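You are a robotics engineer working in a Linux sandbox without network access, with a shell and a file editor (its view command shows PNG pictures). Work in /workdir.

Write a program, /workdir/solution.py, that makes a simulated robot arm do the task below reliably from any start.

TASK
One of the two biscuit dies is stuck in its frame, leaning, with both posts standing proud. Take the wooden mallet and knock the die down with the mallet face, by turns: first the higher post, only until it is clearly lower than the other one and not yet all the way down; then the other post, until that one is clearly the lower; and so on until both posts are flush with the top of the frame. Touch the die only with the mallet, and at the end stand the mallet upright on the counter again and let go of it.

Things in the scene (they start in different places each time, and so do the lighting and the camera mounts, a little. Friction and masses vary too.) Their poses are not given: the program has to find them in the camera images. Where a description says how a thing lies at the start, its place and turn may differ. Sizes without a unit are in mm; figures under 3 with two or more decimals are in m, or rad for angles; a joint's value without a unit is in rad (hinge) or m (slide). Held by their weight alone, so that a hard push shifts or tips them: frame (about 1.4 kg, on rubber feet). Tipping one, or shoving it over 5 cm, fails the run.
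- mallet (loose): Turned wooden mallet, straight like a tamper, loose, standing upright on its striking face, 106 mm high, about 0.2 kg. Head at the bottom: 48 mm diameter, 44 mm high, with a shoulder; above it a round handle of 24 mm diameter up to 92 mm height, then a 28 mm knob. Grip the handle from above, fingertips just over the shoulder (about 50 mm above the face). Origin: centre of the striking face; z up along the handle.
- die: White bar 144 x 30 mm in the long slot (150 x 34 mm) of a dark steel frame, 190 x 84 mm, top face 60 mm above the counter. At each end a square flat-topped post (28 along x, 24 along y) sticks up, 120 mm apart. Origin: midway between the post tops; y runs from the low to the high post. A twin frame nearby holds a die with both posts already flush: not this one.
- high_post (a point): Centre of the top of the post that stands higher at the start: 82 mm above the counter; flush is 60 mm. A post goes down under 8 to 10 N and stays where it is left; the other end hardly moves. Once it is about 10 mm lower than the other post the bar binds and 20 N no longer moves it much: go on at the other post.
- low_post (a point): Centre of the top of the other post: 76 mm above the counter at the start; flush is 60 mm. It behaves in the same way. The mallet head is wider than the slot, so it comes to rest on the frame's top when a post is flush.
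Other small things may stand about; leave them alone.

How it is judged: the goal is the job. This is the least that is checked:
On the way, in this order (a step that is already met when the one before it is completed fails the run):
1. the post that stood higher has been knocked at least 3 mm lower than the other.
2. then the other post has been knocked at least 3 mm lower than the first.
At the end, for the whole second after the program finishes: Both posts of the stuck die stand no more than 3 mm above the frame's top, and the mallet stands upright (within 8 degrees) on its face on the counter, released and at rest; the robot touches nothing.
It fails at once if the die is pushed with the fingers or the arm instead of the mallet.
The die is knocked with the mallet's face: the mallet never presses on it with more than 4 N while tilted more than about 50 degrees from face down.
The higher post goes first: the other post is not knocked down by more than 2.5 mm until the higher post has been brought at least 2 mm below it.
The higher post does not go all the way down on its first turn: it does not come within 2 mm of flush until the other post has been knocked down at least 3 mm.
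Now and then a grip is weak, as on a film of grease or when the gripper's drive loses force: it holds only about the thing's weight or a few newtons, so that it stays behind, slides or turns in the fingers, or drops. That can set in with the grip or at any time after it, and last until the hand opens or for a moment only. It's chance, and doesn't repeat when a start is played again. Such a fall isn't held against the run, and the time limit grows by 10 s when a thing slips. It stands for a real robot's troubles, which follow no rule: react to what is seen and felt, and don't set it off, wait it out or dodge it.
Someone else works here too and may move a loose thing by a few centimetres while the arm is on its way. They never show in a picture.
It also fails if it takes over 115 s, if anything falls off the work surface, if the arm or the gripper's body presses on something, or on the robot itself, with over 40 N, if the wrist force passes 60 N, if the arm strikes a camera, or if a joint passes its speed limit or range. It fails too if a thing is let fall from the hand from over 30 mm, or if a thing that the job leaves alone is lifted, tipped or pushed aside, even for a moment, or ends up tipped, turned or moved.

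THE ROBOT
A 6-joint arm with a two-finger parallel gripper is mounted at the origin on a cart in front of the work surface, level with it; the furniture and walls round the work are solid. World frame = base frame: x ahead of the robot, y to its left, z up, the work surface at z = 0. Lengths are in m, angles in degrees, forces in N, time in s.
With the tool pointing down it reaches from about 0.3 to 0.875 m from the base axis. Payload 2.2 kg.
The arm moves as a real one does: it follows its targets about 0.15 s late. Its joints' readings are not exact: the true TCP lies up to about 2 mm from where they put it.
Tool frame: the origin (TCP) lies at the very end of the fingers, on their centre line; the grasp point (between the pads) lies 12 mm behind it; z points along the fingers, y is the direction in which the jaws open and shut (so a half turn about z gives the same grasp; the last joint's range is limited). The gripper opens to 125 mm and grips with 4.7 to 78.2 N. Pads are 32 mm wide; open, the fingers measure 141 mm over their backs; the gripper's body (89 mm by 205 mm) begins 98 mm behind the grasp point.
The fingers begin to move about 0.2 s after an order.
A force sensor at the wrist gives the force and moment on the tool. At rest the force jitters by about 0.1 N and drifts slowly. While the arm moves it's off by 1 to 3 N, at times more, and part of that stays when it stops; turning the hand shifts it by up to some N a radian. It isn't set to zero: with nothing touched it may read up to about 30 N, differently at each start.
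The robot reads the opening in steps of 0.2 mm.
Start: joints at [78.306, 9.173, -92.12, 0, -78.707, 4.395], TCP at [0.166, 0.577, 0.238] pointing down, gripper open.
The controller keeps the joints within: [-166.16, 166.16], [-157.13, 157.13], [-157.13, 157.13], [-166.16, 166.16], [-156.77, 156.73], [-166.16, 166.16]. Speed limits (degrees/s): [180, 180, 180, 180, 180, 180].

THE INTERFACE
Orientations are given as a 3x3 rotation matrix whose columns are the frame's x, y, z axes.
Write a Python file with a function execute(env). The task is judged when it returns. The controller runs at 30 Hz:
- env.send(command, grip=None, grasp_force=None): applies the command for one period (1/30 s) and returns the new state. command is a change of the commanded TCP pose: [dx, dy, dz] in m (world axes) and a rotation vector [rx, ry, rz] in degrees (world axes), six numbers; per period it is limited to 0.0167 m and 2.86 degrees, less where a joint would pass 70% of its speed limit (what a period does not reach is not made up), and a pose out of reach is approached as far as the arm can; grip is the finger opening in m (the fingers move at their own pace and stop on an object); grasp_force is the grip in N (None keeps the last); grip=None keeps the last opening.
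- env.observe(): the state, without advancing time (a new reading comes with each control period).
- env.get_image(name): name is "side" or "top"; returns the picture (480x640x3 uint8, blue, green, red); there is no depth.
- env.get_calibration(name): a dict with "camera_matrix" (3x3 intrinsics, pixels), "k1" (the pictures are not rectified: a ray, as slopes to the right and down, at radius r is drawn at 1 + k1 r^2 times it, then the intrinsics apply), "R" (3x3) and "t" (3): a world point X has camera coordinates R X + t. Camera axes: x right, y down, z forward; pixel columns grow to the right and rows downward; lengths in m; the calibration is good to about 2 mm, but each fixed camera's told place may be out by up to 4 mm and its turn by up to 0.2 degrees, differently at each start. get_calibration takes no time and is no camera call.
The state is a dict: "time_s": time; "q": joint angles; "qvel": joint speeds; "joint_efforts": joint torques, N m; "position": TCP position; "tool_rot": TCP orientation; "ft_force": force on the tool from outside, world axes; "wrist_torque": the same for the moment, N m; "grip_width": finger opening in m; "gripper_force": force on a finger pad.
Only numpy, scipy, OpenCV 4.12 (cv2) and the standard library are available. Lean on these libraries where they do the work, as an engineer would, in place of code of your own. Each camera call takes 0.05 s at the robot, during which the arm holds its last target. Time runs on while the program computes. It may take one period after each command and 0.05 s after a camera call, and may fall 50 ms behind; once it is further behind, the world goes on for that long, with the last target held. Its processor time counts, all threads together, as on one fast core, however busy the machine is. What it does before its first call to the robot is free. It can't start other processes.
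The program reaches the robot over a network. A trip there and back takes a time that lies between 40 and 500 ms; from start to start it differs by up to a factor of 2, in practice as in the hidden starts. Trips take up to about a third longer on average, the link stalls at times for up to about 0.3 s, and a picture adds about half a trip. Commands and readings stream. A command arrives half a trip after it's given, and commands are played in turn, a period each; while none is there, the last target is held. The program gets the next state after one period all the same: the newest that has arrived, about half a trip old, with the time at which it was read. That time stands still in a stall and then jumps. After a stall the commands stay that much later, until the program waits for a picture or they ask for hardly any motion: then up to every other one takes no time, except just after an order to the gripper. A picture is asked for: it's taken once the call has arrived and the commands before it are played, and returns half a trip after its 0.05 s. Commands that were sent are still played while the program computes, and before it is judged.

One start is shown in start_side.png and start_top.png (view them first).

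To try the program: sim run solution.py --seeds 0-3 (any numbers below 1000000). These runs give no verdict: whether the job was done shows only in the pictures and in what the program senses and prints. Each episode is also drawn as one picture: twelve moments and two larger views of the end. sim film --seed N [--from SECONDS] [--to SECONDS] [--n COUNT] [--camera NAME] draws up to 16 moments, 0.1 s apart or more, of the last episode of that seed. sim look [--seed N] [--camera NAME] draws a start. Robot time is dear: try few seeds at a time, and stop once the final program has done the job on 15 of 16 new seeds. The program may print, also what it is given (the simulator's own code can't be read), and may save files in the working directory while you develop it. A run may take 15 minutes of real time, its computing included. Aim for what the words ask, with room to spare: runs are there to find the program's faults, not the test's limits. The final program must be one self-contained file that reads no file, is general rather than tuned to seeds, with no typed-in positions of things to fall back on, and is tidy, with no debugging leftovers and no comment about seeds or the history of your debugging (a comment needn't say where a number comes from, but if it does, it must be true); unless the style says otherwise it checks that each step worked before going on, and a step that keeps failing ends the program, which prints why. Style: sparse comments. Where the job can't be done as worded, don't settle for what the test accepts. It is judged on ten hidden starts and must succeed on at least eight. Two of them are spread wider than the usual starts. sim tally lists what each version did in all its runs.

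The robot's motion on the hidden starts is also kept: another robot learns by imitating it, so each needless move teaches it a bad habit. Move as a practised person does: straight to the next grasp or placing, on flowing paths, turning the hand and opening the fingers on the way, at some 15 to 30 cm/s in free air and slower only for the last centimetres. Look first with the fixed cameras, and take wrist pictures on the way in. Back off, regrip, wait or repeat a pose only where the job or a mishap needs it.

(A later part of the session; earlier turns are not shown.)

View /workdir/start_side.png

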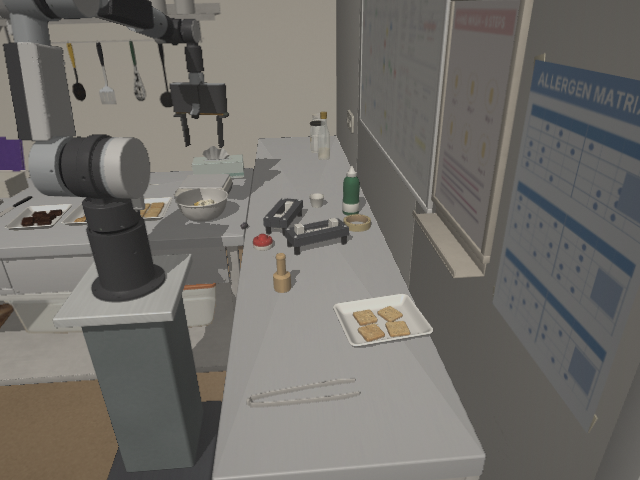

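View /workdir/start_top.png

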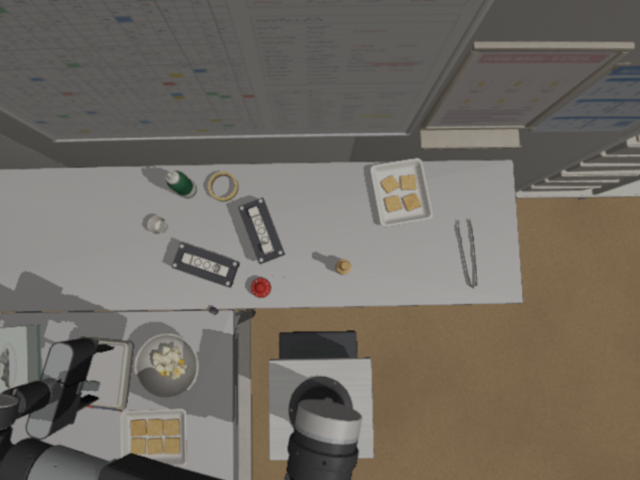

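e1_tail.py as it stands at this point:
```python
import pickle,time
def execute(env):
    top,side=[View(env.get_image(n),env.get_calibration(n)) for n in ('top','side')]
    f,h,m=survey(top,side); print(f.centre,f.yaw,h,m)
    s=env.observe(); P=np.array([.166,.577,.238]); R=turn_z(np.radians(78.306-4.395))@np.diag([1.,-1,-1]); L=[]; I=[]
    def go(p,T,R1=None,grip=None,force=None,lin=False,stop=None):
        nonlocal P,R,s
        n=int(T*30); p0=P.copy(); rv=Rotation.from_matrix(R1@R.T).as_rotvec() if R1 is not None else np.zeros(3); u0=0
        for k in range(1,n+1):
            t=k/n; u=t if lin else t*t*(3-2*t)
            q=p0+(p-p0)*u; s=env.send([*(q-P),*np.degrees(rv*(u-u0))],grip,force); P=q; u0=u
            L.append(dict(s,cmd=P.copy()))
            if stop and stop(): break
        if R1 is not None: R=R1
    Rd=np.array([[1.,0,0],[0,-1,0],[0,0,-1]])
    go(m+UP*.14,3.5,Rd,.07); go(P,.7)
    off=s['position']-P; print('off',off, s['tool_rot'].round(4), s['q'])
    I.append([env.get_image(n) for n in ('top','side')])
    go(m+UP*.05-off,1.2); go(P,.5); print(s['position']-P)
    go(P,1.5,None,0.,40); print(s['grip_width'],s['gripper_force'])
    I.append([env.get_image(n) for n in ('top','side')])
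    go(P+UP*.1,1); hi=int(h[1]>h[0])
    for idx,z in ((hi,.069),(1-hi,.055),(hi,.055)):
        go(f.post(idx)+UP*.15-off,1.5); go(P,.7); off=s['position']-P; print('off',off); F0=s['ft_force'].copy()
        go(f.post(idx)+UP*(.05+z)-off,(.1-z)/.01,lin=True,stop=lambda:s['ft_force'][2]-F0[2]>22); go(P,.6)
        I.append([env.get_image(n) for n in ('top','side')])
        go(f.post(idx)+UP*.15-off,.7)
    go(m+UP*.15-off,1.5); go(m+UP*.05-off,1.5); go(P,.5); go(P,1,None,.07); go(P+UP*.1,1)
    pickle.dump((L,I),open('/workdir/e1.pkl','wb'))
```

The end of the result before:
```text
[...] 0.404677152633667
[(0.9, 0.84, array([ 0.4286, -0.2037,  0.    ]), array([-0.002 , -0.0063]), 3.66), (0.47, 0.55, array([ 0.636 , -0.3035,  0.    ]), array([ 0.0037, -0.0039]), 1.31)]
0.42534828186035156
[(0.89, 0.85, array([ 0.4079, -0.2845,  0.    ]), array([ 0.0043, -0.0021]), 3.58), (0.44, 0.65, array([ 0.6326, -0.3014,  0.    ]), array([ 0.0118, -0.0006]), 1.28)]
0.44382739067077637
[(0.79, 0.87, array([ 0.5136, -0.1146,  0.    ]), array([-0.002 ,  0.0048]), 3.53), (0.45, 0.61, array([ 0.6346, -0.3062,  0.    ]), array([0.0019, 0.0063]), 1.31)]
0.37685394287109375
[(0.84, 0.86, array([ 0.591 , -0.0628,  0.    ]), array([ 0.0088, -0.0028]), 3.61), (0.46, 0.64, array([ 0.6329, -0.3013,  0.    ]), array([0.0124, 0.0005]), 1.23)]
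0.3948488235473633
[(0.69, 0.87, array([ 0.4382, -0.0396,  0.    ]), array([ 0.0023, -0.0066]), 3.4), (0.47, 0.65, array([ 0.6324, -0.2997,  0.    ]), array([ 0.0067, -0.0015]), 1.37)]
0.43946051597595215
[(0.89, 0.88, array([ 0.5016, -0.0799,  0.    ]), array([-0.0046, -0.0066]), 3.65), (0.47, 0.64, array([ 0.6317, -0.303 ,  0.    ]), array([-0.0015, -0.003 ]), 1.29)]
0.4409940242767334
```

```bash
cd /workdir; cat vis.py e1_tail.py > e1.py; sim run e1.py --seeds 0; python3 - <<'E'
import pickle,numpy as np,cv2
np.set_printoptions(suppress=True,precision=1,linewidth=200)
L,I=pickle.load(open('e1.pkl','rb'))
for k in range(170,len(L)):
    s=L[k]
    if (k<260 and k%3==0) or (s['cmd'][2]<.137 and k%3==0) or k%15==0: print(k,round(s['time_s'],2),round(s['cmd'][2]*1e3,1),s['position']*1e3,s['ft_force'],np.round(s['wrist_torque']*100),round(s['grip_width']*1e3,1),round(s['gripper_force'],1))
cv2.imwrite('pics/Z.png',np.hstack([cv2.resize(i[1][130:350,250:400],None,fx=2.5,fy=2.5) for i in I]))
E
```

View /workdir/pics/Z.png

```text
seed 0: ran (43.63 s, 0.44 s of it while the program computed)
  peaks (forces smoothed over 0.04 s; joint_speed as a share of its limit): {'wrist_N': 20.68, 'joint_speed': 0.33}
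  printed:
    [(0.9, 0.84, array([ 0.5051, -0.2554,  0.    ]), array([ 0.0039, -0.0011]), 3.56), (0.47, 0.64, array([ 0.6335, -0.3036,  0.    ]), array([0.0096, 0.0032]), 1.25)]
    [0.64115162 0.08557819 0.        ] 1.8153436214585519 (0.082, 0.076) [ 0.5051 -0.2554  0.    ]
    off [2.29331821e-04 2.84521087e-05 6.95770997e-04] [[ 1.e+00  8.e-04  1.e-04]
     [ 8.e-04 -1.e+00 -0.e+00]
     [ 1.e-04  0.e+00 -1.e+00]] [-2.21554894e+01  8.54198616e+00 -1.03589303e+02  7.25644415e-04
     -6.78636788e+01 -2.22031999e+01]
    [ 0.0004241  -0.00070779  0.00107734]
    0.024034 39.99999165069312
    off [ 4.23080992e-06 -1.53951540e-03  6.34756037e-04]
    off [ 0.00037158 -0.00103048  0.00046702]
    off [1.22705381e-04 7.87099458e-05 4.87886025e-04]
seed 0 drawn, picture: /workdir/pics/film_17_0.png
1 run
171 7.8 49.3 [ 504.8 -255.9   52.1] [  9.8   1.6 -12.6] [-12. -29.  -9.] 69.9 0.0
174 7.9 49.3 [ 505.  -256.    50.4] [  9.5   1.5 -12.2] [-11. -30.  -8.] 69.9 0.0
177 7.98 49.3 [ 505.4 -256.2   50.4] [  9.5   1.  -12.2] [-12. -32.  -8.] 69.9 0.0
180 8.1 49.3 [ 505.5 -256.2   50.4] [  9.7   1.4 -12. ] [-11. -28.  -8.] 69.9 0.0
183 8.19 49.3 [ 505.5 -256.2   50.3] [  9.7   1.3 -11.8] [-11. -31.  -8.] 69.9 0.0
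186 8.28 49.3 [ 505.2 -256.1   50. ] [  9.6   1.2 -12.2] [-12. -28.  -7.] 69.9 0.0
189 8.34 49.3 [ 505.1 -256.    49.9] [  9.4   1.2 -11.8] [-11. -29.  -8.] 69.9 0.0
192 8.5 49.3 [ 505.1 -256.    49.8] [  9.6   1.2 -12. ] [-11. -30.  -9.] 62.4 0.0
195 8.58 49.3 [ 505.1 -256.    49.8] [  9.5   1.3 -12. ] [-11. -29.  -8.] 42.4 0.0
198 8.68 49.3 [ 505.1 -256.1   49.8] [  9.3   1.  -12.6] [-19. -29.  -9.] 24.2 40.0
201 8.78 49.3 [ 505.1 -256.    49.8] [  9.7   1.2 -12.3] [-16. -31.  -8.] 24.0 40.0
204 8.9 49.3 [ 505.1 -256.1   49.8] [  9.4   1.1 -12.2] [-14. -30.  -8.] 24.0 40.0
207 9.0 49.3 [ 505.1 -256.    49.8] [  9.5   1.1 -12.2] [-15. -29.  -8.] 24.0 40.0
210 9.08 49.3 [ 505.1 -256.1   49.8] [  9.4   1.1 -12.1] [-15. -31.  -8.] 24.0 40.0
213 9.2 49.3 [ 505.1 -256.1   49.8] [  9.5   1.1 -12.2] [-16. -31.  -9.] 24.0 40.0
216 9.29 49.3 [ 505.1 -256.    49.8] [  9.6   1.1 -12.3] [-13. -30.  -8.] 24.0 40.0
219 9.37 49.3 [ 505.1 -256.1   49.8] [  9.6   1.  -12.3] [-15. -30.  -9.] 24.0 40.0
222 10.38 49.6 [ 505.1 -256.1   49.8] [  9.4   1.1 -12.1] [-13. -30.  -8.] 24.0 40.0
225 10.45 54.2 [ 505.1 -256.    49.8] [  9.5   1.1 -12.2] [-15. -31.  -8.] 24.0 40.0
228 10.57 63.1 [ 505.1 -256.1   49.8] [  9.3   1.  -12.1] [-14. -31.  -9.] 24.0 40.0
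231 10.68 75.2 [ 505.1 -256.    49.8] [  9.4   1.2 -12.1] [-14. -32.  -8.] 24.0 40.0
234 10.77 89.4 [ 505.1 -256.    49.8] [  9.4   1.1 -12.3] [-16. -30.  -7.] 24.0 40.0
237 10.88 104.3 [ 502.7 -254.9   51.6] [  8.8   0.9 -15. ] [ -9. -24.  -8.] 24.0 40.0
240 10.98 118.8 [ 502.6 -254.9   60.8] [  9.5   0.8 -14.8] [-11. -27.  -8.] 24.0 40.0
243 11.07 131.8 [ 504.5 -255.6   73. ] [  9.8   1.2 -14.9] [-12. -33.  -8.] 24.0 40.0
246 11.16 141.9 [ 505.1 -255.9   84.9] [  8.6   1.9 -14.5] [-12. -31.  -8.] 24.0 40.0
249 11.28 148.0 [ 505.3 -256.   102.2] [  8.8   1.2 -13.1] [-13. -29.  -8.] 24.0 40.0
252 11.38 149.3 [ 505.5 -256.   117.9] [  9.3   0.5 -13.8] [-11. -31.  -9.] 24.0 40.0
255 11.48 149.3 [ 505.6 -256.1  130.7] [  9.5   1.2 -14.5] [-13. -29. -10.] 24.0 40.0
258 11.58 149.3 [ 505.7 -256.1  140.8] [  9.2   1.3 -13.4] [-12. -30.  -9.] 24.0 40.0
270 11.98 149.3 [ 514.5 -238.1  149.9] [  9.6  -0.2 -13.3] [-24. -24.  -8.] 24.0 40.0
285 12.45 149.3 [ 569.8 -134.8  150.1] [  6.9   0.3 -12.3] [-25. -22.  -8.] 24.0 40.0
300 12.98 149.3 [639.7  -1.5 149.1] [ 10.    1.  -13.2] [ -1. -35.  -8.] 24.0 40.0
315 13.47 149.3 [655.4  25.8 149.9] [  9.2   1.3 -13.7] [-11. -30.  -8.] 24.0 40.0
330 13.98 145.0 [655.6  26.7 149.7] [  9.3   1.1 -13.4] [-11. -30.  -9.] 24.0 40.0
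345 14.47 140.0 [655.9  27.1 145.1] [  9.5   1.1 -13.7] [-11. -30.  -9.] 24.0 40.0
354 14.78 137.0 [655.8  27.2 141.8] [  9.5   1.2 -13.5] [-11. -30.  -9.] 24.0 40.0
357 14.88 136.0 [655.8  27.2 140.8] [  9.3   0.8 -14.1] [-11. -30.  -9.] 24.0 40.0
360 14.97 135.0 [655.8  27.3 139.9] [  9.4   1.1 -13.6] [-11. -30.  -8.] 24.0 40.0
363 15.07 134.0 [655.8  27.3 138.9] [  9.4   1.2 -13.5] [-11. -30.  -8.] 24.0 40.0
366 15.14 133.0 [655.8  27.4 138.2] [  9.1   1.3 -13.7] [-11. -30.  -9.] 24.0 40.0
369 15.28 132.0 [655.8  27.5 136.8] [  9.6   1.3 -13.7] [-11. -30.  -8.] 24.0 40.0
372 15.38 131.0 [655.8  27.5 135.9] [  9.7   0.9 -13.7] [-12. -30.  -8.] 24.0 40.0
375 15.46 130.0 [655.8  27.6 135. ] [  9.7   1.4 -13.5] [-10. -29.  -9.] 24.0 40.0
378 15.58 129.0 [655.8  27.6 133.8] [  9.5   0.7 -13.8] [-11. -31.  -8.] 24.0 40.0
381 15.67 128.0 [655.8  27.6 133. ] [ 10.    1.1 -14. ] [-10. -30. -10.] 24.0 40.0
384 15.78 127.0 [656.3  27.7 132.7] [ 9.   1.5 -9.3] [-10. -15.  -9.] 24.0 40.0
387 15.88 126.0 [657.   27.8 132.5] [ 9.2  1.3 -6.9] [-14. -13.  -9.] 24.0 40.0
390 15.96 125.0 [656.9  27.7 131.6] [ 9.   1.3 -7.1] [-16. -16. -10.] 24.0 40.0
393 16.06 124.0 [656.6  27.7 130.3] [ 9.2  0.9 -7.1] [-19. -16. -10.] 24.0 40.0
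396 16.17 123.0 [656.7  27.7 129.2] [ 8.8  0.8 -7. ] [-22. -16. -10.] 24.0 40.0
399 16.27 122.0 [656.6  27.7 128.1] [ 9.   0.5 -6.9] [-25. -15. -10.] 24.0 40.0
402 16.38 121.0 [656.6  27.8 126.9] [ 8.4  0.5 -6.8] [-27. -13.  -8.] 24.0 40.0
405 16.48 120.0 [656.6  27.7 126.1] [ 8.7  0.7 -6.7] [-31. -12.  -9.] 24.0 40.0
408 16.57 119.0 [656.7  27.6 125.3] [ 8.7  0.2 -6.1] [-34. -12.  -8.] 24.0 40.0
411 16.68 118.4 [656.9  27.6 124.3] [ 8.5  0.2 -5.9] [-36. -11.  -9.] 24.0 40.0
414 16.77 118.4 [656.9  27.6 123.5] [ 8.6  0.  -5.8] [-37. -12.  -7.] 24.0 40.0
417 16.85 118.4 [656.9  27.6 122.7] [ 8.9  0.1 -5.6] [-34. -10.  -8.] 24.0 40.0
420 16.95 118.4 [656.9  27.6 121.7] [ 8.9 -0.2 -5.7] [-33. -11.  -7.] 24.0 40.0
423 17.07 118.4 [656.9  27.7 120.6] [ 9.   0.2 -5.7] [-28. -12.  -8.] 24.0 40.0
426 17.16 118.4 [656.9  27.7 120.4] [ 8.8  0.3 -5.6] [-30. -11.  -8.] 24.0 40.0
429 18.14 118.6 [656.9  27.7 120.4] [ 8.8  0.1 -5.5] [-29.  -9.  -8.] 24.0 40.0
432 18.2 121.3 [656.9  27.7 120.4] [ 8.8  0.3 -5.7] [-28.  -9.  -7.] 24.0 40.0
435 18.32 126.4 [656.9  27.7 120.4] [ 8.8  0.2 -5.6] [-29. -10.  -7.] 24.0 40.0
438 18.38 132.8 [656.9  27.7 120.3] [ 8.7  0.3 -5.6] [-30.  -9.  -7.] 24.0 40.0
450 18.82 149.4 [653.2  28.4 124.5] [  8.8   2.5 -14.8] [-12. -25.  -8.] 24.0 40.0
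465 19.34 149.4 [655.6  29.4 149.4] [  9.2   0.5 -14.7] [-17. -28.  -8.] 24.0 40.0
480 19.83 149.4 [646.6  65.1 150.1] [  8.8   0.4 -14.7] [-13. -32.  -8.] 24.0 40.0
495 20.32 149.4 [633.3 119.3 149.9] [  9.9   1.4 -14.2] [ -9. -30.  -9.] 24.0 40.0
510 20.84 149.4 [627.  144.3 149.9] [  9.6   1.1 -13.6] [-10. -30.  -8.] 24.0 40.0
525 21.33 146.0 [626.9 144.7 149.9] [  9.8   1.2 -13.7] [-10. -30.  -9.] 24.0 40.0
540 21.81 141.1 [626.9 144.7 146.1] [  9.7   1.4 -13.9] [-10. -31.  -9.] 24.0 40.0
555 22.15 136.1 [626.8 144.7 142.5] [  9.4   1.3 -14. ] [-11. -31.  -9.] 24.0 40.0
558 22.43 135.1 [626.7 144.7 139.8] [  9.7   1.5 -13.7] [-11. -30.  -8.] 24.0 40.0
561 22.52 134.1 [626.7 144.6 139.6] [  9.5   1.5 -13.7] [-12. -31.  -8.] 24.0 40.0
564 22.61 133.1 [626.9 144.7 139.5] [  9.2   1.2 -13.4] [-11. -31. -10.] 24.0 40.0
567 22.73 132.1 [626.8 144.8 138.5] [  9.4   1.  -13.6] [-11. -30.  -9.] 24.0 40.0
570 22.83 131.1 [626.7 144.8 137.3] [  9.9   1.5 -13.7] [-11. -30.  -9.] 24.0 40.0
573 22.94 130.1 [626.7 144.8 136.3] [  9.4   1.6 -13.5] [-11. -30. -10.] 24.0 40.0
576 23.01 129.1 [626.7 144.8 135.6] [  9.2   1.4 -13.6] [-11. -30.  -9.] 24.0 40.0
579 23.13 128.1 [626.7 144.8 134.4] [  9.6   1.2 -13.5] [-11. -31. -10.] 24.0 40.0
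582 23.2 127.1 [626.7 144.8 133.7] [  9.1   1.3 -13.7] [-11. -30.  -7.] 24.0 40.0
585 23.33 126.1 [626.7 144.8 132.4] [  9.5   1.4 -13.7] [-11. -29.  -8.] 24.0 40.0
588 23.42 125.1 [626.7 144.8 131.6] [  9.4   1.4 -13.7] [-11. -31.  -7.] 24.0 40.0
591 23.52 124.1 [626.7 144.8 130.5] [  9.6   1.5 -13.9] [-11. -31.  -7.] 24.0 40.0
594 23.58 123.1 [626.7 144.8 129.9] [ 10.    1.3 -13.8] [-12. -31.  -8.] 24.0 40.0
597 23.73 122.1 [626.7 144.8 128.4] [  9.4   1.  -13.6] [-11. -31.  -8.] 24.0 40.0
600 23.81 121.1 [626.6 144.8 127.6] [  9.8   1.2 -13.8] [-10. -30.  -9.] 24.0 40.0
603 23.92 120.1 [626.7 144.7 126.7] [  9.3   0.8 -11.1] [ -7. -23.  -8.] 24.0 40.0
606 24.01 119.1 [627.2 144.8 126.6] [ 8.8  0.9 -8.9] [-17. -16.  -8.] 24.0 40.0
609 24.06 118.1 [627.5 144.8 126.6] [ 8.9  0.8 -7.7] [-18. -12.  -8.] 24.0 40.0
612 24.06 117.2 [627.5 144.8 126.6] [ 8.9  0.8 -7.7] [-18. -12.  -8.] 24.0 40.0
615 24.33 116.2 [627.7 144.9 123.9] [ 9.1  0.5 -6.6] [-15. -19.  -8.] 24.0 40.0
618 24.43 115.2 [627.7 144.9 122.9] [ 9.1  0.6 -6.6] [-12. -19.  -8.] 24.0 40.0
621 24.54 114.2 [627.7 144.9 121.9] [ 9.   0.9 -6.6] [-11. -19.  -9.] 24.0 40.0
624 24.64 113.2 [627.6 144.9 121. ] [ 8.9  1.3 -6.6] [ -8. -16. -10.] 24.0 40.0
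627 24.73 112.2 [627.6 145.  120.2] [ 8.2  1.3 -5.8] [ -9. -11. -10.] 24.0 40.0
630 24.84 111.2 [627.7 145.  119.3] [ 9.   1.6 -5.6] [ -9.  -9. -10.] 24.0 40.0
633 24.92 110.2 [627.7 145.  118.6] [ 8.7  1.5 -5.6] [-10. -10.  -9.] 24.0 40.0
636 25.03 109.2 [627.8 145.  117.4] [ 9.   1.5 -5.8] [-12. -13.  -9.] 24.0 40.0
639 25.14 108.2 [627.8 145.  116.4] [ 8.8  1.  -5.4] [-13. -14. -10.] 24.0 40.0
642 25.24 107.2 [627.9 145.  115.4] [ 9.1  0.8 -5.3] [-15. -16.  -9.] 24.0 40.0
645 25.33 106.2 [627.9 145.  114.5] [ 8.6  1.2 -5.5] [-16. -15.  -8.] 24.0 40.0
648 25.43 105.2 [627.9 144.9 113.5] [ 8.9  1.3 -5.4] [-17. -17. -10.] 24.0 40.0
651 25.54 104.5 [627.9 144.9 112.4] [ 9.1  1.  -5.4] [-21. -16. -10.] 24.0 40.0
654 25.64 104.5 [627.9 144.9 111.4] [ 8.8  1.2 -5.5] [-22. -18.  -9.] 24.0 40.0
657 25.72 104.5 [628.  145.  110.9] [ 8.4  1.4 -3.7] [-21. -13.  -9.] 24.0 40.0
660 25.84 104.5 [628.5 145.  110.5] [ 8.4  1.1 -1.1] [-22.  -7.  -9.] 24.0 40.0
663 25.93 104.5 [628.8 145.  110.4] [7.8 0.9 2.2] [-26.  12. -10.] 24.0 40.0
666 26.01 104.5 [629.  145.1 110.3] [7.  0.8 4.8] [-30.  26. -10.] 24.0 40.0
669 26.92 104.8 [629.3 145.1 110.3] [6.5 0.6 6.7] [-35.  38. -10.] 24.0 40.0
672 26.92 108.8 [629.3 145.1 110.3] [6.5 0.6 6.7] [-35.  38. -10.] 24.0 40.0
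675 27.19 116.2 [629.3 145.1 110.3] [6.4 0.6 6.8] [-36.  40. -10.] 24.0 40.0
678 27.26 125.4 [629.3 145.1 110.3] [6.5 0.7 6.6] [-35.  39. -11.] 24.0 40.0
681 27.38 134.9 [629.3 145.1 110.3] [6.4 0.7 6.7] [-35.  39. -10.] 24.0 40.0
690 27.68 149.5 [623.8 144.1 118.3] [  8.7   0.7 -15.9] [-13. -27.  -9.] 24.0 40.0
705 28.18 149.5 [626.6 143.1 149.3] [  9.2   1.7 -14.3] [ -7. -29.  -9.] 24.0 40.0
720 28.68 149.5 [636.3 105.1 150.3] [  9.6   0.5 -13. ] [-11. -30.  -9.] 24.0 40.0
735 29.14 149.5 [644.6  72.  150. ] [ 10.6   0.7 -13.5] [-10. -30.  -9.] 24.0 40.0
750 29.68 149.5 [655.1  29.6 149.9] [  9.4   0.8 -14.3] [-16. -32.  -8.] 24.0 40.0
765 30.15 146.2 [655.5  28.3 150.1] [  9.4   1.2 -13.7] [-10. -30.  -9.] 24.0 40.0
780 30.7 141.2 [656.1  28.  147.6] [  9.3   1.5 -13.6] [-11. -30.  -9.] 24.0 40.0
795 31.18 136.2 [655.6  27.8 142.2] [  9.5   1.2 -13.6] [-11. -30.  -9.] 24.0 40.0
798 31.27 135.2 [655.6  27.8 141.3] [  9.7   1.4 -14.1] [-12. -31.  -9.] 24.0 40.0
801 31.4 134.2 [655.6  27.7 140. ] [  9.4   1.1 -13.6] [-10. -31.  -8.] 24.0 40.0
804 31.44 133.2 [655.6  27.7 139.5] [  9.5   1.  -13.4] [-11. -31.  -9.] 24.0 40.0
807 31.58 132.2 [655.6  27.7 138.1] [  9.3   1.2 -13.8] [-11. -31.  -8.] 24.0 40.0
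810 31.69 131.2 [655.6  27.7 137.1] [  9.3   1.5 -13.8] [-11. -30.  -9.] 24.0 40.0
813 31.77 130.2 [655.6  27.6 136.3] [  9.7   1.6 -13.7] [-11. -30.  -8.] 24.0 40.0
816 31.82 129.2 [655.6  27.6 135.8] [  9.9   1.3 -13.5] [-11. -31.  -9.] 24.0 40.0
819 32.0 128.2 [655.6  27.6 134. ] [  9.6   1.2 -13.7] [-11. -31.  -8.] 24.0 40.0
822 32.1 127.2 [655.6  27.6 133. ] [  9.5   1.2 -13.8] [-11. -30.  -9.] 24.0 40.0
825 32.2 126.2 [655.6  27.5 132. ] [  9.6   1.1 -13.7] [-11. -30.  -9.] 24.0 40.0
828 32.3 125.2 [655.6  27.5 130.9] [  9.9   1.1 -13.8] [-11. -30.  -9.] 24.0 40.0
831 32.38 124.2 [655.7  27.5 130.2] [  9.5   1.1 -13.6] [-11. -29.  -8.] 24.0 40.0
834 32.49 123.2 [655.7  27.5 129. ] [  9.7   1.7 -13.6] [-10. -30.  -9.] 24.0 40.0
837 32.58 122.2 [655.7  27.4 128.2] [  9.5   1.1 -13.5] [-11. -30.  -7.] 24.0 40.0
840 32.7 121.2 [655.7  27.4 127. ] [  9.8   1.2 -13.5] [-12. -30.  -8.] 24.0 40.0
843 32.78 120.2 [655.7  27.4 126.1] [  9.5   1.  -13.2] [-12. -30.  -8.] 24.0 40.0
846 32.87 119.2 [655.7  27.3 125.3] [  9.7   1.  -13.7] [-10. -30.  -9.] 24.0 40.0
849 32.99 118.2 [655.7  27.3 124. ] [  9.4   1.  -13.7] [-11. -31.  -8.] 24.0 40.0
852 33.09 117.2 [655.7  27.2 123.1] [  9.6   1.4 -13.6] [-12. -29.  -9.] 24.0 40.0
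855 33.18 116.2 [655.7  27.2 122.1] [  9.9   1.5 -13.3] [-10. -30.  -8.] 24.0 40.0
858 33.29 115.2 [655.7  27.2 121. ] [  9.7   1.6 -13.5] [-11. -30.  -9.] 24.0 40.0
861 33.38 114.2 [656.1  27.2 120.8] [  9.4   1.4 -10.8] [ -7. -24.  -8.] 24.0 40.0
864 33.48 113.2 [656.7  27.2 120.7] [ 9.2  1.6 -8. ] [ -7. -19.  -9.] 24.0 40.0
867 33.59 112.2 [656.8  27.1 119.5] [ 9.4  1.5 -6.7] [ -6. -20.  -8.] 24.0 40.0
870 33.7 111.2 [656.7  27.2 118.1] [ 9.6  1.8 -6.9] [ -1. -29.  -9.] 24.0 40.0
873 33.78 110.2 [656.7  27.3 117.2] [ 9.5  1.6 -6.9] [  1. -26.  -9.] 24.0 40.0
876 33.88 109.2 [656.7  27.3 116.3] [ 9.5  1.6 -6.7] [  7. -26.  -8.] 24.0 40.0
879 33.99 108.2 [656.7  27.4 115.2] [ 9.4  1.8 -6.7] [ 13. -24. -10.] 24.0 40.0
882 34.08 107.2 [656.7  27.4 114.3] [ 9.4  2.1 -6.5] [ 18. -22. -10.] 24.0 40.0
885 34.18 106.2 [656.7  27.5 113.3] [ 9.   2.4 -6.9] [ 24. -22.  -8.] 24.0 40.0
888 34.29 105.2 [656.7  27.5 112.2] [ 9.   2.7 -6.8] [ 33. -20.  -9.] 24.0 40.0
891 34.38 104.5 [656.7  27.6 111.3] [ 9.1  2.9 -6.6] [ 37. -18. -10.] 24.0 40.0
894 34.39 104.5 [656.6  27.6 111.2] [ 8.8  2.6 -6.6] [ 37. -18.  -8.] 24.0 40.0
897 34.55 104.5 [656.8  27.6 110.3] [ 7.8  3.3 -2.3] [45.  8. -9.] 24.0 40.0
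900 34.68 104.5 [657.1  27.6 110.3] [6.8 3.3 2.1] [50. 40. -9.] 24.0 40.0
903 34.77 104.5 [657.3  27.6 110.2] [6.3 3.7 5.5] [52. 58. -9.] 24.0 40.0
906 34.9 104.5 [657.6  27.6 110.2] [5.1 3.4 7.7] [52. 75. -7.] 24.0 40.0
909 35.89 104.8 [657.7  27.6 110.2] [5.2 3.6 8.1] [51. 81. -8.] 24.0 40.0
912 35.98 108.8 [657.7  27.6 110.2] [5.1 3.6 8.1] [51. 80. -8.] 24.0 40.0
915 36.05 116.2 [657.7  27.6 110.2] [5.1 3.4 8. ] [51. 81. -8.] 24.0 40.0
918 36.18 125.4 [657.7  27.6 110.2] [5.1 3.4 8. ] [52. 79. -8.] 24.0 40.0
921 36.25 134.9 [657.7  27.6 110.2] [5.2 3.5 8.2] [52. 79. -8.] 24.0 40.0
930 36.58 149.5 [653.9  26.5 120.5] [ 10.2   1.6 -14.3] [-10. -36.  -8.] 24.0 40.0
945 37.08 149.5 [654.4  22.6 150.5] [ 10.4   1.7 -12.8] [  3. -43.  -9.] 24.0 40.0
960 37.58 149.5 [601.8 -75.3 151. ] [ 10.    1.  -15.7] [ -9. -33.  -8.] 24.0 40.0
975 38.07 149.4 [ 533.1 -204.   151.4] [  9.5   1.6 -13. ] [-17. -26.  -9.] 24.0 40.0
984 38.38 136.9 [ 507.5 -251.6  151. ] [  9.   -0.6 -13. ] [-24. -24.  -9.] 24.0 40.0
987 38.49 129.3 [ 505.7 -255.3  150.8] [  9.2   0.9 -13.4] [-16. -25.  -9.] 24.0 40.0
990 38.58 120.6 [ 506.3 -255.7  149.8] [  9.4   1.2 -13.3] [-11. -31.  -8.] 24.0 40.0
993 38.66 111.1 [ 506.2 -255.6  147. ] [  9.4   1.3 -13.4] [-10. -30.  -9.] 24.0 40.0
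996 38.76 101.2 [ 505.7 -255.5  141.3] [ 10.2   1.2 -13.3] [-11. -30.  -8.] 24.0 40.0
999 38.88 91.2 [ 505.6 -255.5  133. ] [  8.9   1.3 -13.1] [-11. -29.  -9.] 24.0 40.0
1002 38.97 81.5 [ 505.4 -255.6  125.4] [ 10.    1.8 -13.4] [-11. -30. -10.] 24.0 40.0
1005 39.08 72.5 [ 505.3 -255.8  114.7] [  9.2   1.8 -13.8] [-10. -31.  -8.] 24.0 40.0
1008 39.13 64.5 [ 505.2 -255.9  109.9] [  8.9   1.1 -14.2] [-11. -30.  -9.] 24.0 40.0
1011 39.27 57.9 [ 505.1 -256.    96.8] [  9.3   1.4 -14.8] [-11. -30.  -9.] 24.0 40.0
1014 39.38 52.9 [ 505.2 -256.    86.3] [  9.5   1.2 -13.4] [-11. -30. -10.] 24.0 40.0
1017 39.47 50.1 [ 505.1 -256.    77.8] [  8.3   1.7 -13.7] [-11. -30.  -7.] 24.0 40.0
1020 39.59 49.5 [ 505.1 -256.    67.4] [  9.6   1.3 -13.7] [-11. -30.  -9.] 24.0 40.0
1023 39.69 49.5 [ 505.1 -256.    60.4] [ 10.4   1.2 -14. ] [-10. -30.  -9.] 24.0 40.0
1026 39.79 49.5 [ 505.  -256.    55.1] [  8.7   0.8 -14.2] [-11. -30. -10.] 24.0 40.0
1029 39.87 49.5 [ 505.  -256.    52.4] [  9.6   0.9 -14. ] [-11. -30. -10.] 24.0 40.0
1032 39.99 49.5 [ 505.1 -256.1   50.6] [  9.7   1.3 -14. ] [-11. -30.  -8.] 24.0 40.0
1035 40.08 49.5 [ 505.5 -256.2   50.5] [  9.4   1.1 -13.9] [-12. -30.  -9.] 24.0 40.0
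1038 40.18 49.5 [ 505.5 -256.2   50.5] [  9.7   1.3 -14. ] [ -9. -29.  -8.] 24.0 40.0
1041 40.29 49.5 [ 505.5 -256.2   50.4] [  9.5   1.4 -13.8] [-11. -31.  -9.] 24.0 40.0
1044 40.38 49.5 [ 505.3 -256.1   50.2] [  9.4   1.3 -13.8] [-11. -29.  -8.] 24.0 40.0
1047 40.48 49.5 [ 505.2 -255.9   50. ] [  9.5   1.1 -13.6] [-11. -30.  -9.] 24.0 40.0
1050 40.57 49.5 [ 505.5 -256.1   50.3] [  9.9   1.1 -12. ] [-13. -32.  -7.] 35.3 0.0
1053 40.64 49.5 [ 505.4 -256.1   50.3] [  9.6   1.2 -11.9] [ -9. -30.  -9.] 54.0 0.0
1056 40.77 49.5 [ 505.5 -256.1   50.3] [  9.5   1.2 -11.9] [-10. -30.  -9.] 68.8 0.0
1059 40.88 49.5 [ 505.2 -256.    50.1] [  9.1   1.4 -12. ] [-10. -27.  -8.] 69.9 0.0
1062 40.98 49.5 [ 505.4 -256.1   50.2] [  9.4   1.2 -12.2] [-11. -30.  -8.] 69.9 0.0
1065 41.09 49.8 [ 505.3 -256.    50.1] [  9.3   1.  -11.8] [-10. -30.  -8.] 69.9 0.0
1068 41.17 54.4 [ 505.4 -256.    50.1] [  9.4   1.4 -12.1] [-10. -29.  -8.] 69.9 0.0
1071 41.28 63.3 [ 505.3 -256.    50.1] [  9.6   1.2 -12.2] [-10. -29.  -9.] 69.9 0.0
1074 41.39 75.4 [ 505.3 -256.1   50.1] [  9.7   1.4 -12. ] [-10. -31.  -7.] 69.9 0.0
1077 41.46 89.6 [ 505.3 -256.    50.1] [  9.7   1.1 -12.6] [-11. -31.  -8.] 69.9 0.0
1080 41.59 104.5 [ 502.9 -255.    54.3] [  8.8   0.7 -13.5] [ -8. -26.  -9.] 69.9 0.0
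1083 41.67 119.0 [ 503.7 -255.4   62.5] [  8.9   0.5 -12.7] [-11. -27.  -8.] 69.9 0.0
1086 41.78 132.0 [ 505.  -255.9   75.3] [  8.9   1.2 -12.4] [-12. -31.  -9.] 69.9 0.0
```

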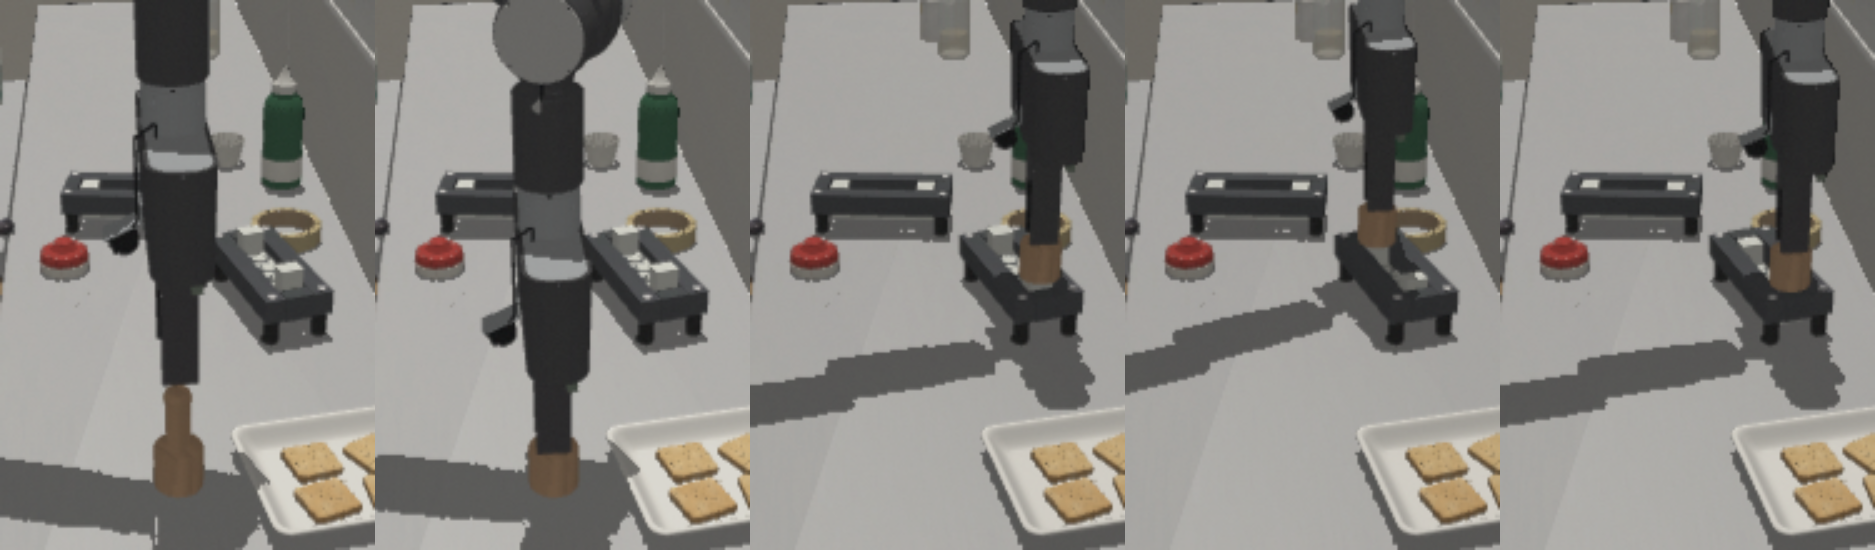

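```bash
cd /workdir; python3 - <<'E'
s=open('e1_tail.py').read()
a=s.index("    go(m+UP*.05-off,1.2)")
s=s[:a]+'''    go(m+UP*.048-off,1.2); go(P,.9,None,0.,50); I.append([env.get_image('side')])
    go(P-UP*.005,.5); go(P,.7); go(P+UP*.005,.4)
    go(P,.6,None,.0255); go(P-UP*.008,1.2,lin=True); go(P,.5); go(P+UP*.075,3.5,lin=True); go(P,.5); I.append([env.get_image('side')])
    pickle.dump((L,I),open('/workdir/e1.pkl','wb'))
'''
s=s.replace("Rd=np.array([[1.,0,0],[0,-1,0],[0,0,-1]])","Rd=turn_z(1.3)@np.array([[1.,0,0],[0,-1,0],[0,0,-1]])")
open('e2_tail.py','w').write(s)
E
cat vis.py e2_tail.py > e2.py; sim run e2.py --seeds 2; python3 - <<'E'
import pickle,numpy as np,cv2
np.set_printoptions(suppress=True,precision=1,linewidth=200)
L,I=pickle.load(open('e1.pkl','rb'))
for k in range(165,len(L),4):
    s=L[k]; print(k,round(s['time_s'],2),round(s['cmd'][2]*1e3,1),s['position']*1e3,s['ft_force'],round(s['grip_width']*1e3,1),round(s['gripper_force'],1))
cv2.imwrite('pics/Z.png',np.hstack([cv2.resize(i[-1][170:340,220:340],None,fx=4,fy=4) for i in I]))
E
```

View /workdir/pics/Z.png

```text
seed 2: ran (17.95 s, 0.4 s of it while the program computed)
  peaks (forces smoothed over 0.04 s; joint_speed as a share of its limit): {'wrist_N': 47.1, 'joint_speed': 0.33}; upsets: ['frame was moved 19 mm at 3.9 s']
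  printed:
    [(0.9, 0.88, array([ 0.4225, -0.2084,  0.    ]), array([ 0.0028, -0.0037]), 3.63), (0.49, 0.66, array([ 0.6353, -0.3014,  0.    ]), array([ 0.0064, -0.0021]), 1.65)]
    [ 0.49506308 -0.04175913  0.        ] 1.737274811107174 (0.082, 0.076) [ 0.4225 -0.2084  0.    ]
    off [ 0.00026227 -0.00021579  0.00062153] [[ 2.667e-01  9.638e-01  1.000e-04]
     [ 9.638e-01 -2.667e-01 -3.000e-04]
     [-2.000e-04  1.000e-04 -1.000e+00]] [-2.06611463e+01 -4.80622885e+00 -1.17295836e+02 -1.27281605e-02
     -6.75009366e+01 -9.51867961e+01]
seed 2 drawn, picture: /workdir/pics/film_18_2.png
1 run
165 7.22 47.4 [ 422.3 -208.7   56. ] [ -0.1  -2.5 -10.8] 69.9 0.0
169 7.33 47.4 [ 422.2 -208.7   50.3] [ -0.5  -2.5 -11.3] 69.9 0.0
173 7.48 47.4 [ 422.6 -208.9   48.5] [ -0.1  -2.7 -10.6] 69.9 0.0
177 7.61 47.4 [ 422.9 -208.9   48.4] [  0.   -2.7 -10.1] 48.9 0.0
181 7.74 47.4 [ 422.5 -208.8   48.1] [ -0.8  -2.6 -10.2] 24.0 50.0
185 7.88 47.4 [ 422.5 -208.8   48.1] [-0.9 -2.6 -9.4] 23.8 50.0
189 8.36 47.3 [ 422.5 -208.8   48.1] [-1.4 -2.2 -7.2] 23.8 50.0
193 8.49 46.1 [ 422.5 -208.8   48.1] [-1.2 -2.1 -6.1] 23.8 50.0
197 8.58 44.1 [ 422.5 -208.8   48.1] [-1.4 -1.9 -5.7] 23.8 50.0
201 8.75 42.6 [ 422.6 -208.9   48. ] [-2.8 -1.2  1. ] 23.8 50.0
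205 8.88 42.4 [ 423.1 -209.2   48. ] [-4.6 -0.3 10.6] 23.8 50.0
209 9.0 42.4 [ 423.4 -209.5   47.9] [-6.4  1.1 19.6] 23.8 50.0
213 9.12 42.4 [ 423.4 -209.5   47.9] [-7.5  1.7 25.4] 23.8 50.0
217 9.29 42.4 [ 423.4 -209.5   47.9] [-7.9  2.  26.3] 23.8 50.0
221 9.38 42.4 [ 423.5 -209.5   47.9] [-8.1  1.9 26.6] 23.8 50.0
225 9.53 42.5 [ 423.5 -209.5   47.9] [-8.1  1.9 26.6] 23.8 50.0
229 9.62 44.3 [ 423.5 -209.5   47.9] [-8.   2.1 26.4] 23.8 50.0
233 9.82 46.6 [ 423.4 -209.5   47.9] [-7.9  2.  26.5] 23.8 50.0
237 9.95 47.4 [ 423.5 -209.5   47.9] [-8.   2.2 26.4] 23.8 50.0
241 10.07 47.4 [ 423.4 -209.5   47.9] [-7.2  1.  21.4] 23.8 50.0
245 10.22 47.4 [ 423.4 -209.4   48. ] [-3.6 -1.4  5.5] 23.8 50.0
249 10.35 47.4 [ 423.4 -209.4   48. ] [-2.7 -2.2  0.8] 23.8 50.0
253 10.48 47.4 [ 423.4 -209.3   47.8] [-1.9 -2.7 -2.5] 25.4 4.9
257 10.62 46.7 [ 423.2 -209.2   47.6] [-1.6 -3.  -3.9] 25.6 3.3
261 10.74 45.8 [ 423.2 -209.3   47.6] [-1.7 -2.8 -4.1] 25.6 3.2
265 10.87 44.9 [ 423.2 -209.3   47.6] [-1.6 -2.9 -4.1] 25.6 3.2
269 11.01 44.0 [ 423.3 -209.3   47.7] [-1.6 -3.  -3.9] 25.6 3.2
273 11.15 43.2 [ 423.2 -209.2   47.1] [-1.5 -2.7 -4.1] 25.6 3.2
277 11.28 42.3 [ 423.2 -209.2   46.7] [-2.4 -1.8  1. ] 25.6 5.3
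281 11.41 41.4 [ 423.3 -209.3   46.6] [-3.5 -1.   6.3] 25.6 7.9
285 11.52 40.5 [ 423.3 -209.3   46.6] [-4.5 -0.2 11. ] 25.6 10.1
289 11.68 39.6 [ 423.3 -209.3   46.5] [-6.3  1.  18.2] 25.6 13.4
293 11.79 39.4 [ 423.3 -209.3   46.5] [-7.2  2.1 23.3] 25.6 15.9
297 11.95 39.4 [ 423.8 -209.7   46.4] [-7.5  1.8 29. ] 25.6 18.5
301 12.08 39.4 [ 424.2 -209.9   46.4] [-8.6  2.9 34.1] 25.6 21.1
305 12.19 39.4 [ 424.3 -209.9   46.4] [-9.   3.3 35.3] 25.6 21.6
309 12.33 42.2 [ 424.3 -209.9   46.4] [-9.   3.2 35.3] 25.6 21.7
313 12.48 45.1 [ 424.3 -209.9   46.4] [-9.   3.2 35.5] 25.6 21.7
317 12.6 47.9 [ 424.3 -209.9   46.4] [-8.8  2.6 32.4] 25.6 20.5
321 12.73 50.8 [ 424.2 -209.9   46.5] [-4.6 -0.7 14.5] 25.6 13.5
325 12.88 53.7 [ 424.1 -209.8   46.7] [-0.2 -3.8 -4.6] 25.6 6.6
329 13.02 56.5 [ 421.1 -208.2   47.1] [ -1.   -2.5 -13.2] 25.6 3.9
333 13.15 59.4 [ 420.8 -208.    50.2] [  0.2  -2.9 -12.6] 25.6 3.9
337 13.28 62.2 [ 421.4 -208.2   53.7] [  0.   -2.  -12.5] 25.6 3.9
341 13.42 65.1 [ 422.2 -208.5   57.5] [ -0.3  -3.  -12.7] 25.6 3.9
345 13.54 67.9 [ 422.2 -208.5   60.2] [ -0.5  -2.5 -12.8] 25.6 3.9
349 13.69 70.8 [ 422.4 -208.6   63.6] [  0.   -2.9 -12.8] 25.6 3.9
353 13.8 73.7 [ 422.4 -208.6   66. ] [ -0.2  -3.  -12.8] 25.6 3.9
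357 13.94 76.5 [ 422.4 -208.6   69. ] [  0.1  -2.5 -12.9] 25.6 3.9
361 14.08 79.4 [ 422.5 -208.5   72. ] [  0.1  -2.7 -12.9] 25.6 3.9
365 14.22 82.2 [ 422.5 -208.5   75.1] [ -0.4  -2.8 -12.9] 25.6 3.9
369 14.33 85.1 [ 422.5 -208.5   77.4] [  0.1  -2.2 -12.9] 25.6 3.9
373 14.47 87.9 [ 422.5 -208.6   80.3] [ -0.5  -2.9 -12.7] 25.6 3.9
377 14.62 90.8 [ 422.5 -208.6   83.5] [ -0.4  -2.4 -12.5] 25.6 3.9
381 14.74 93.7 [ 422.5 -208.6   86.2] [ -0.2  -2.7 -12.4] 25.6 3.9
385 14.88 96.5 [ 422.5 -208.6   89.2] [ -0.3  -2.7 -13. ] 25.6 3.9
389 15.02 99.4 [ 422.5 -208.6   92.1] [ -0.6  -3.  -12.7] 25.6 3.9
393 15.14 102.2 [ 422.5 -208.6   94.8] [ -0.1  -2.6 -12.5] 25.6 3.9
397 15.28 105.1 [ 422.5 -208.6   97.8] [ -0.5  -2.6 -12.4] 25.6 3.9
401 15.4 107.9 [ 422.5 -208.6  100.3] [ -0.2  -2.7 -12.5] 25.6 3.9
405 15.55 110.8 [ 422.5 -208.6  103.5] [ -0.3  -2.6 -12.7] 25.6 3.9
409 15.68 113.7 [ 422.5 -208.6  106.4] [  0.   -2.5 -12.5] 25.6 3.9
413 15.82 114.4 [ 422.5 -208.6  109.3] [ -0.2  -2.5 -12.5] 25.6 3.9
417 15.95 114.4 [ 422.5 -208.6  112.1] [  0.4  -2.8 -12.6] 25.6 3.9
421 16.07 114.4 [ 422.7 -208.8  114.4] [ -0.2  -2.6 -12.4] 25.6 3.9
425 16.22 114.4 [ 422.4 -208.6  114.7] [ -0.3  -2.8 -12.6] 25.6 3.9
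```

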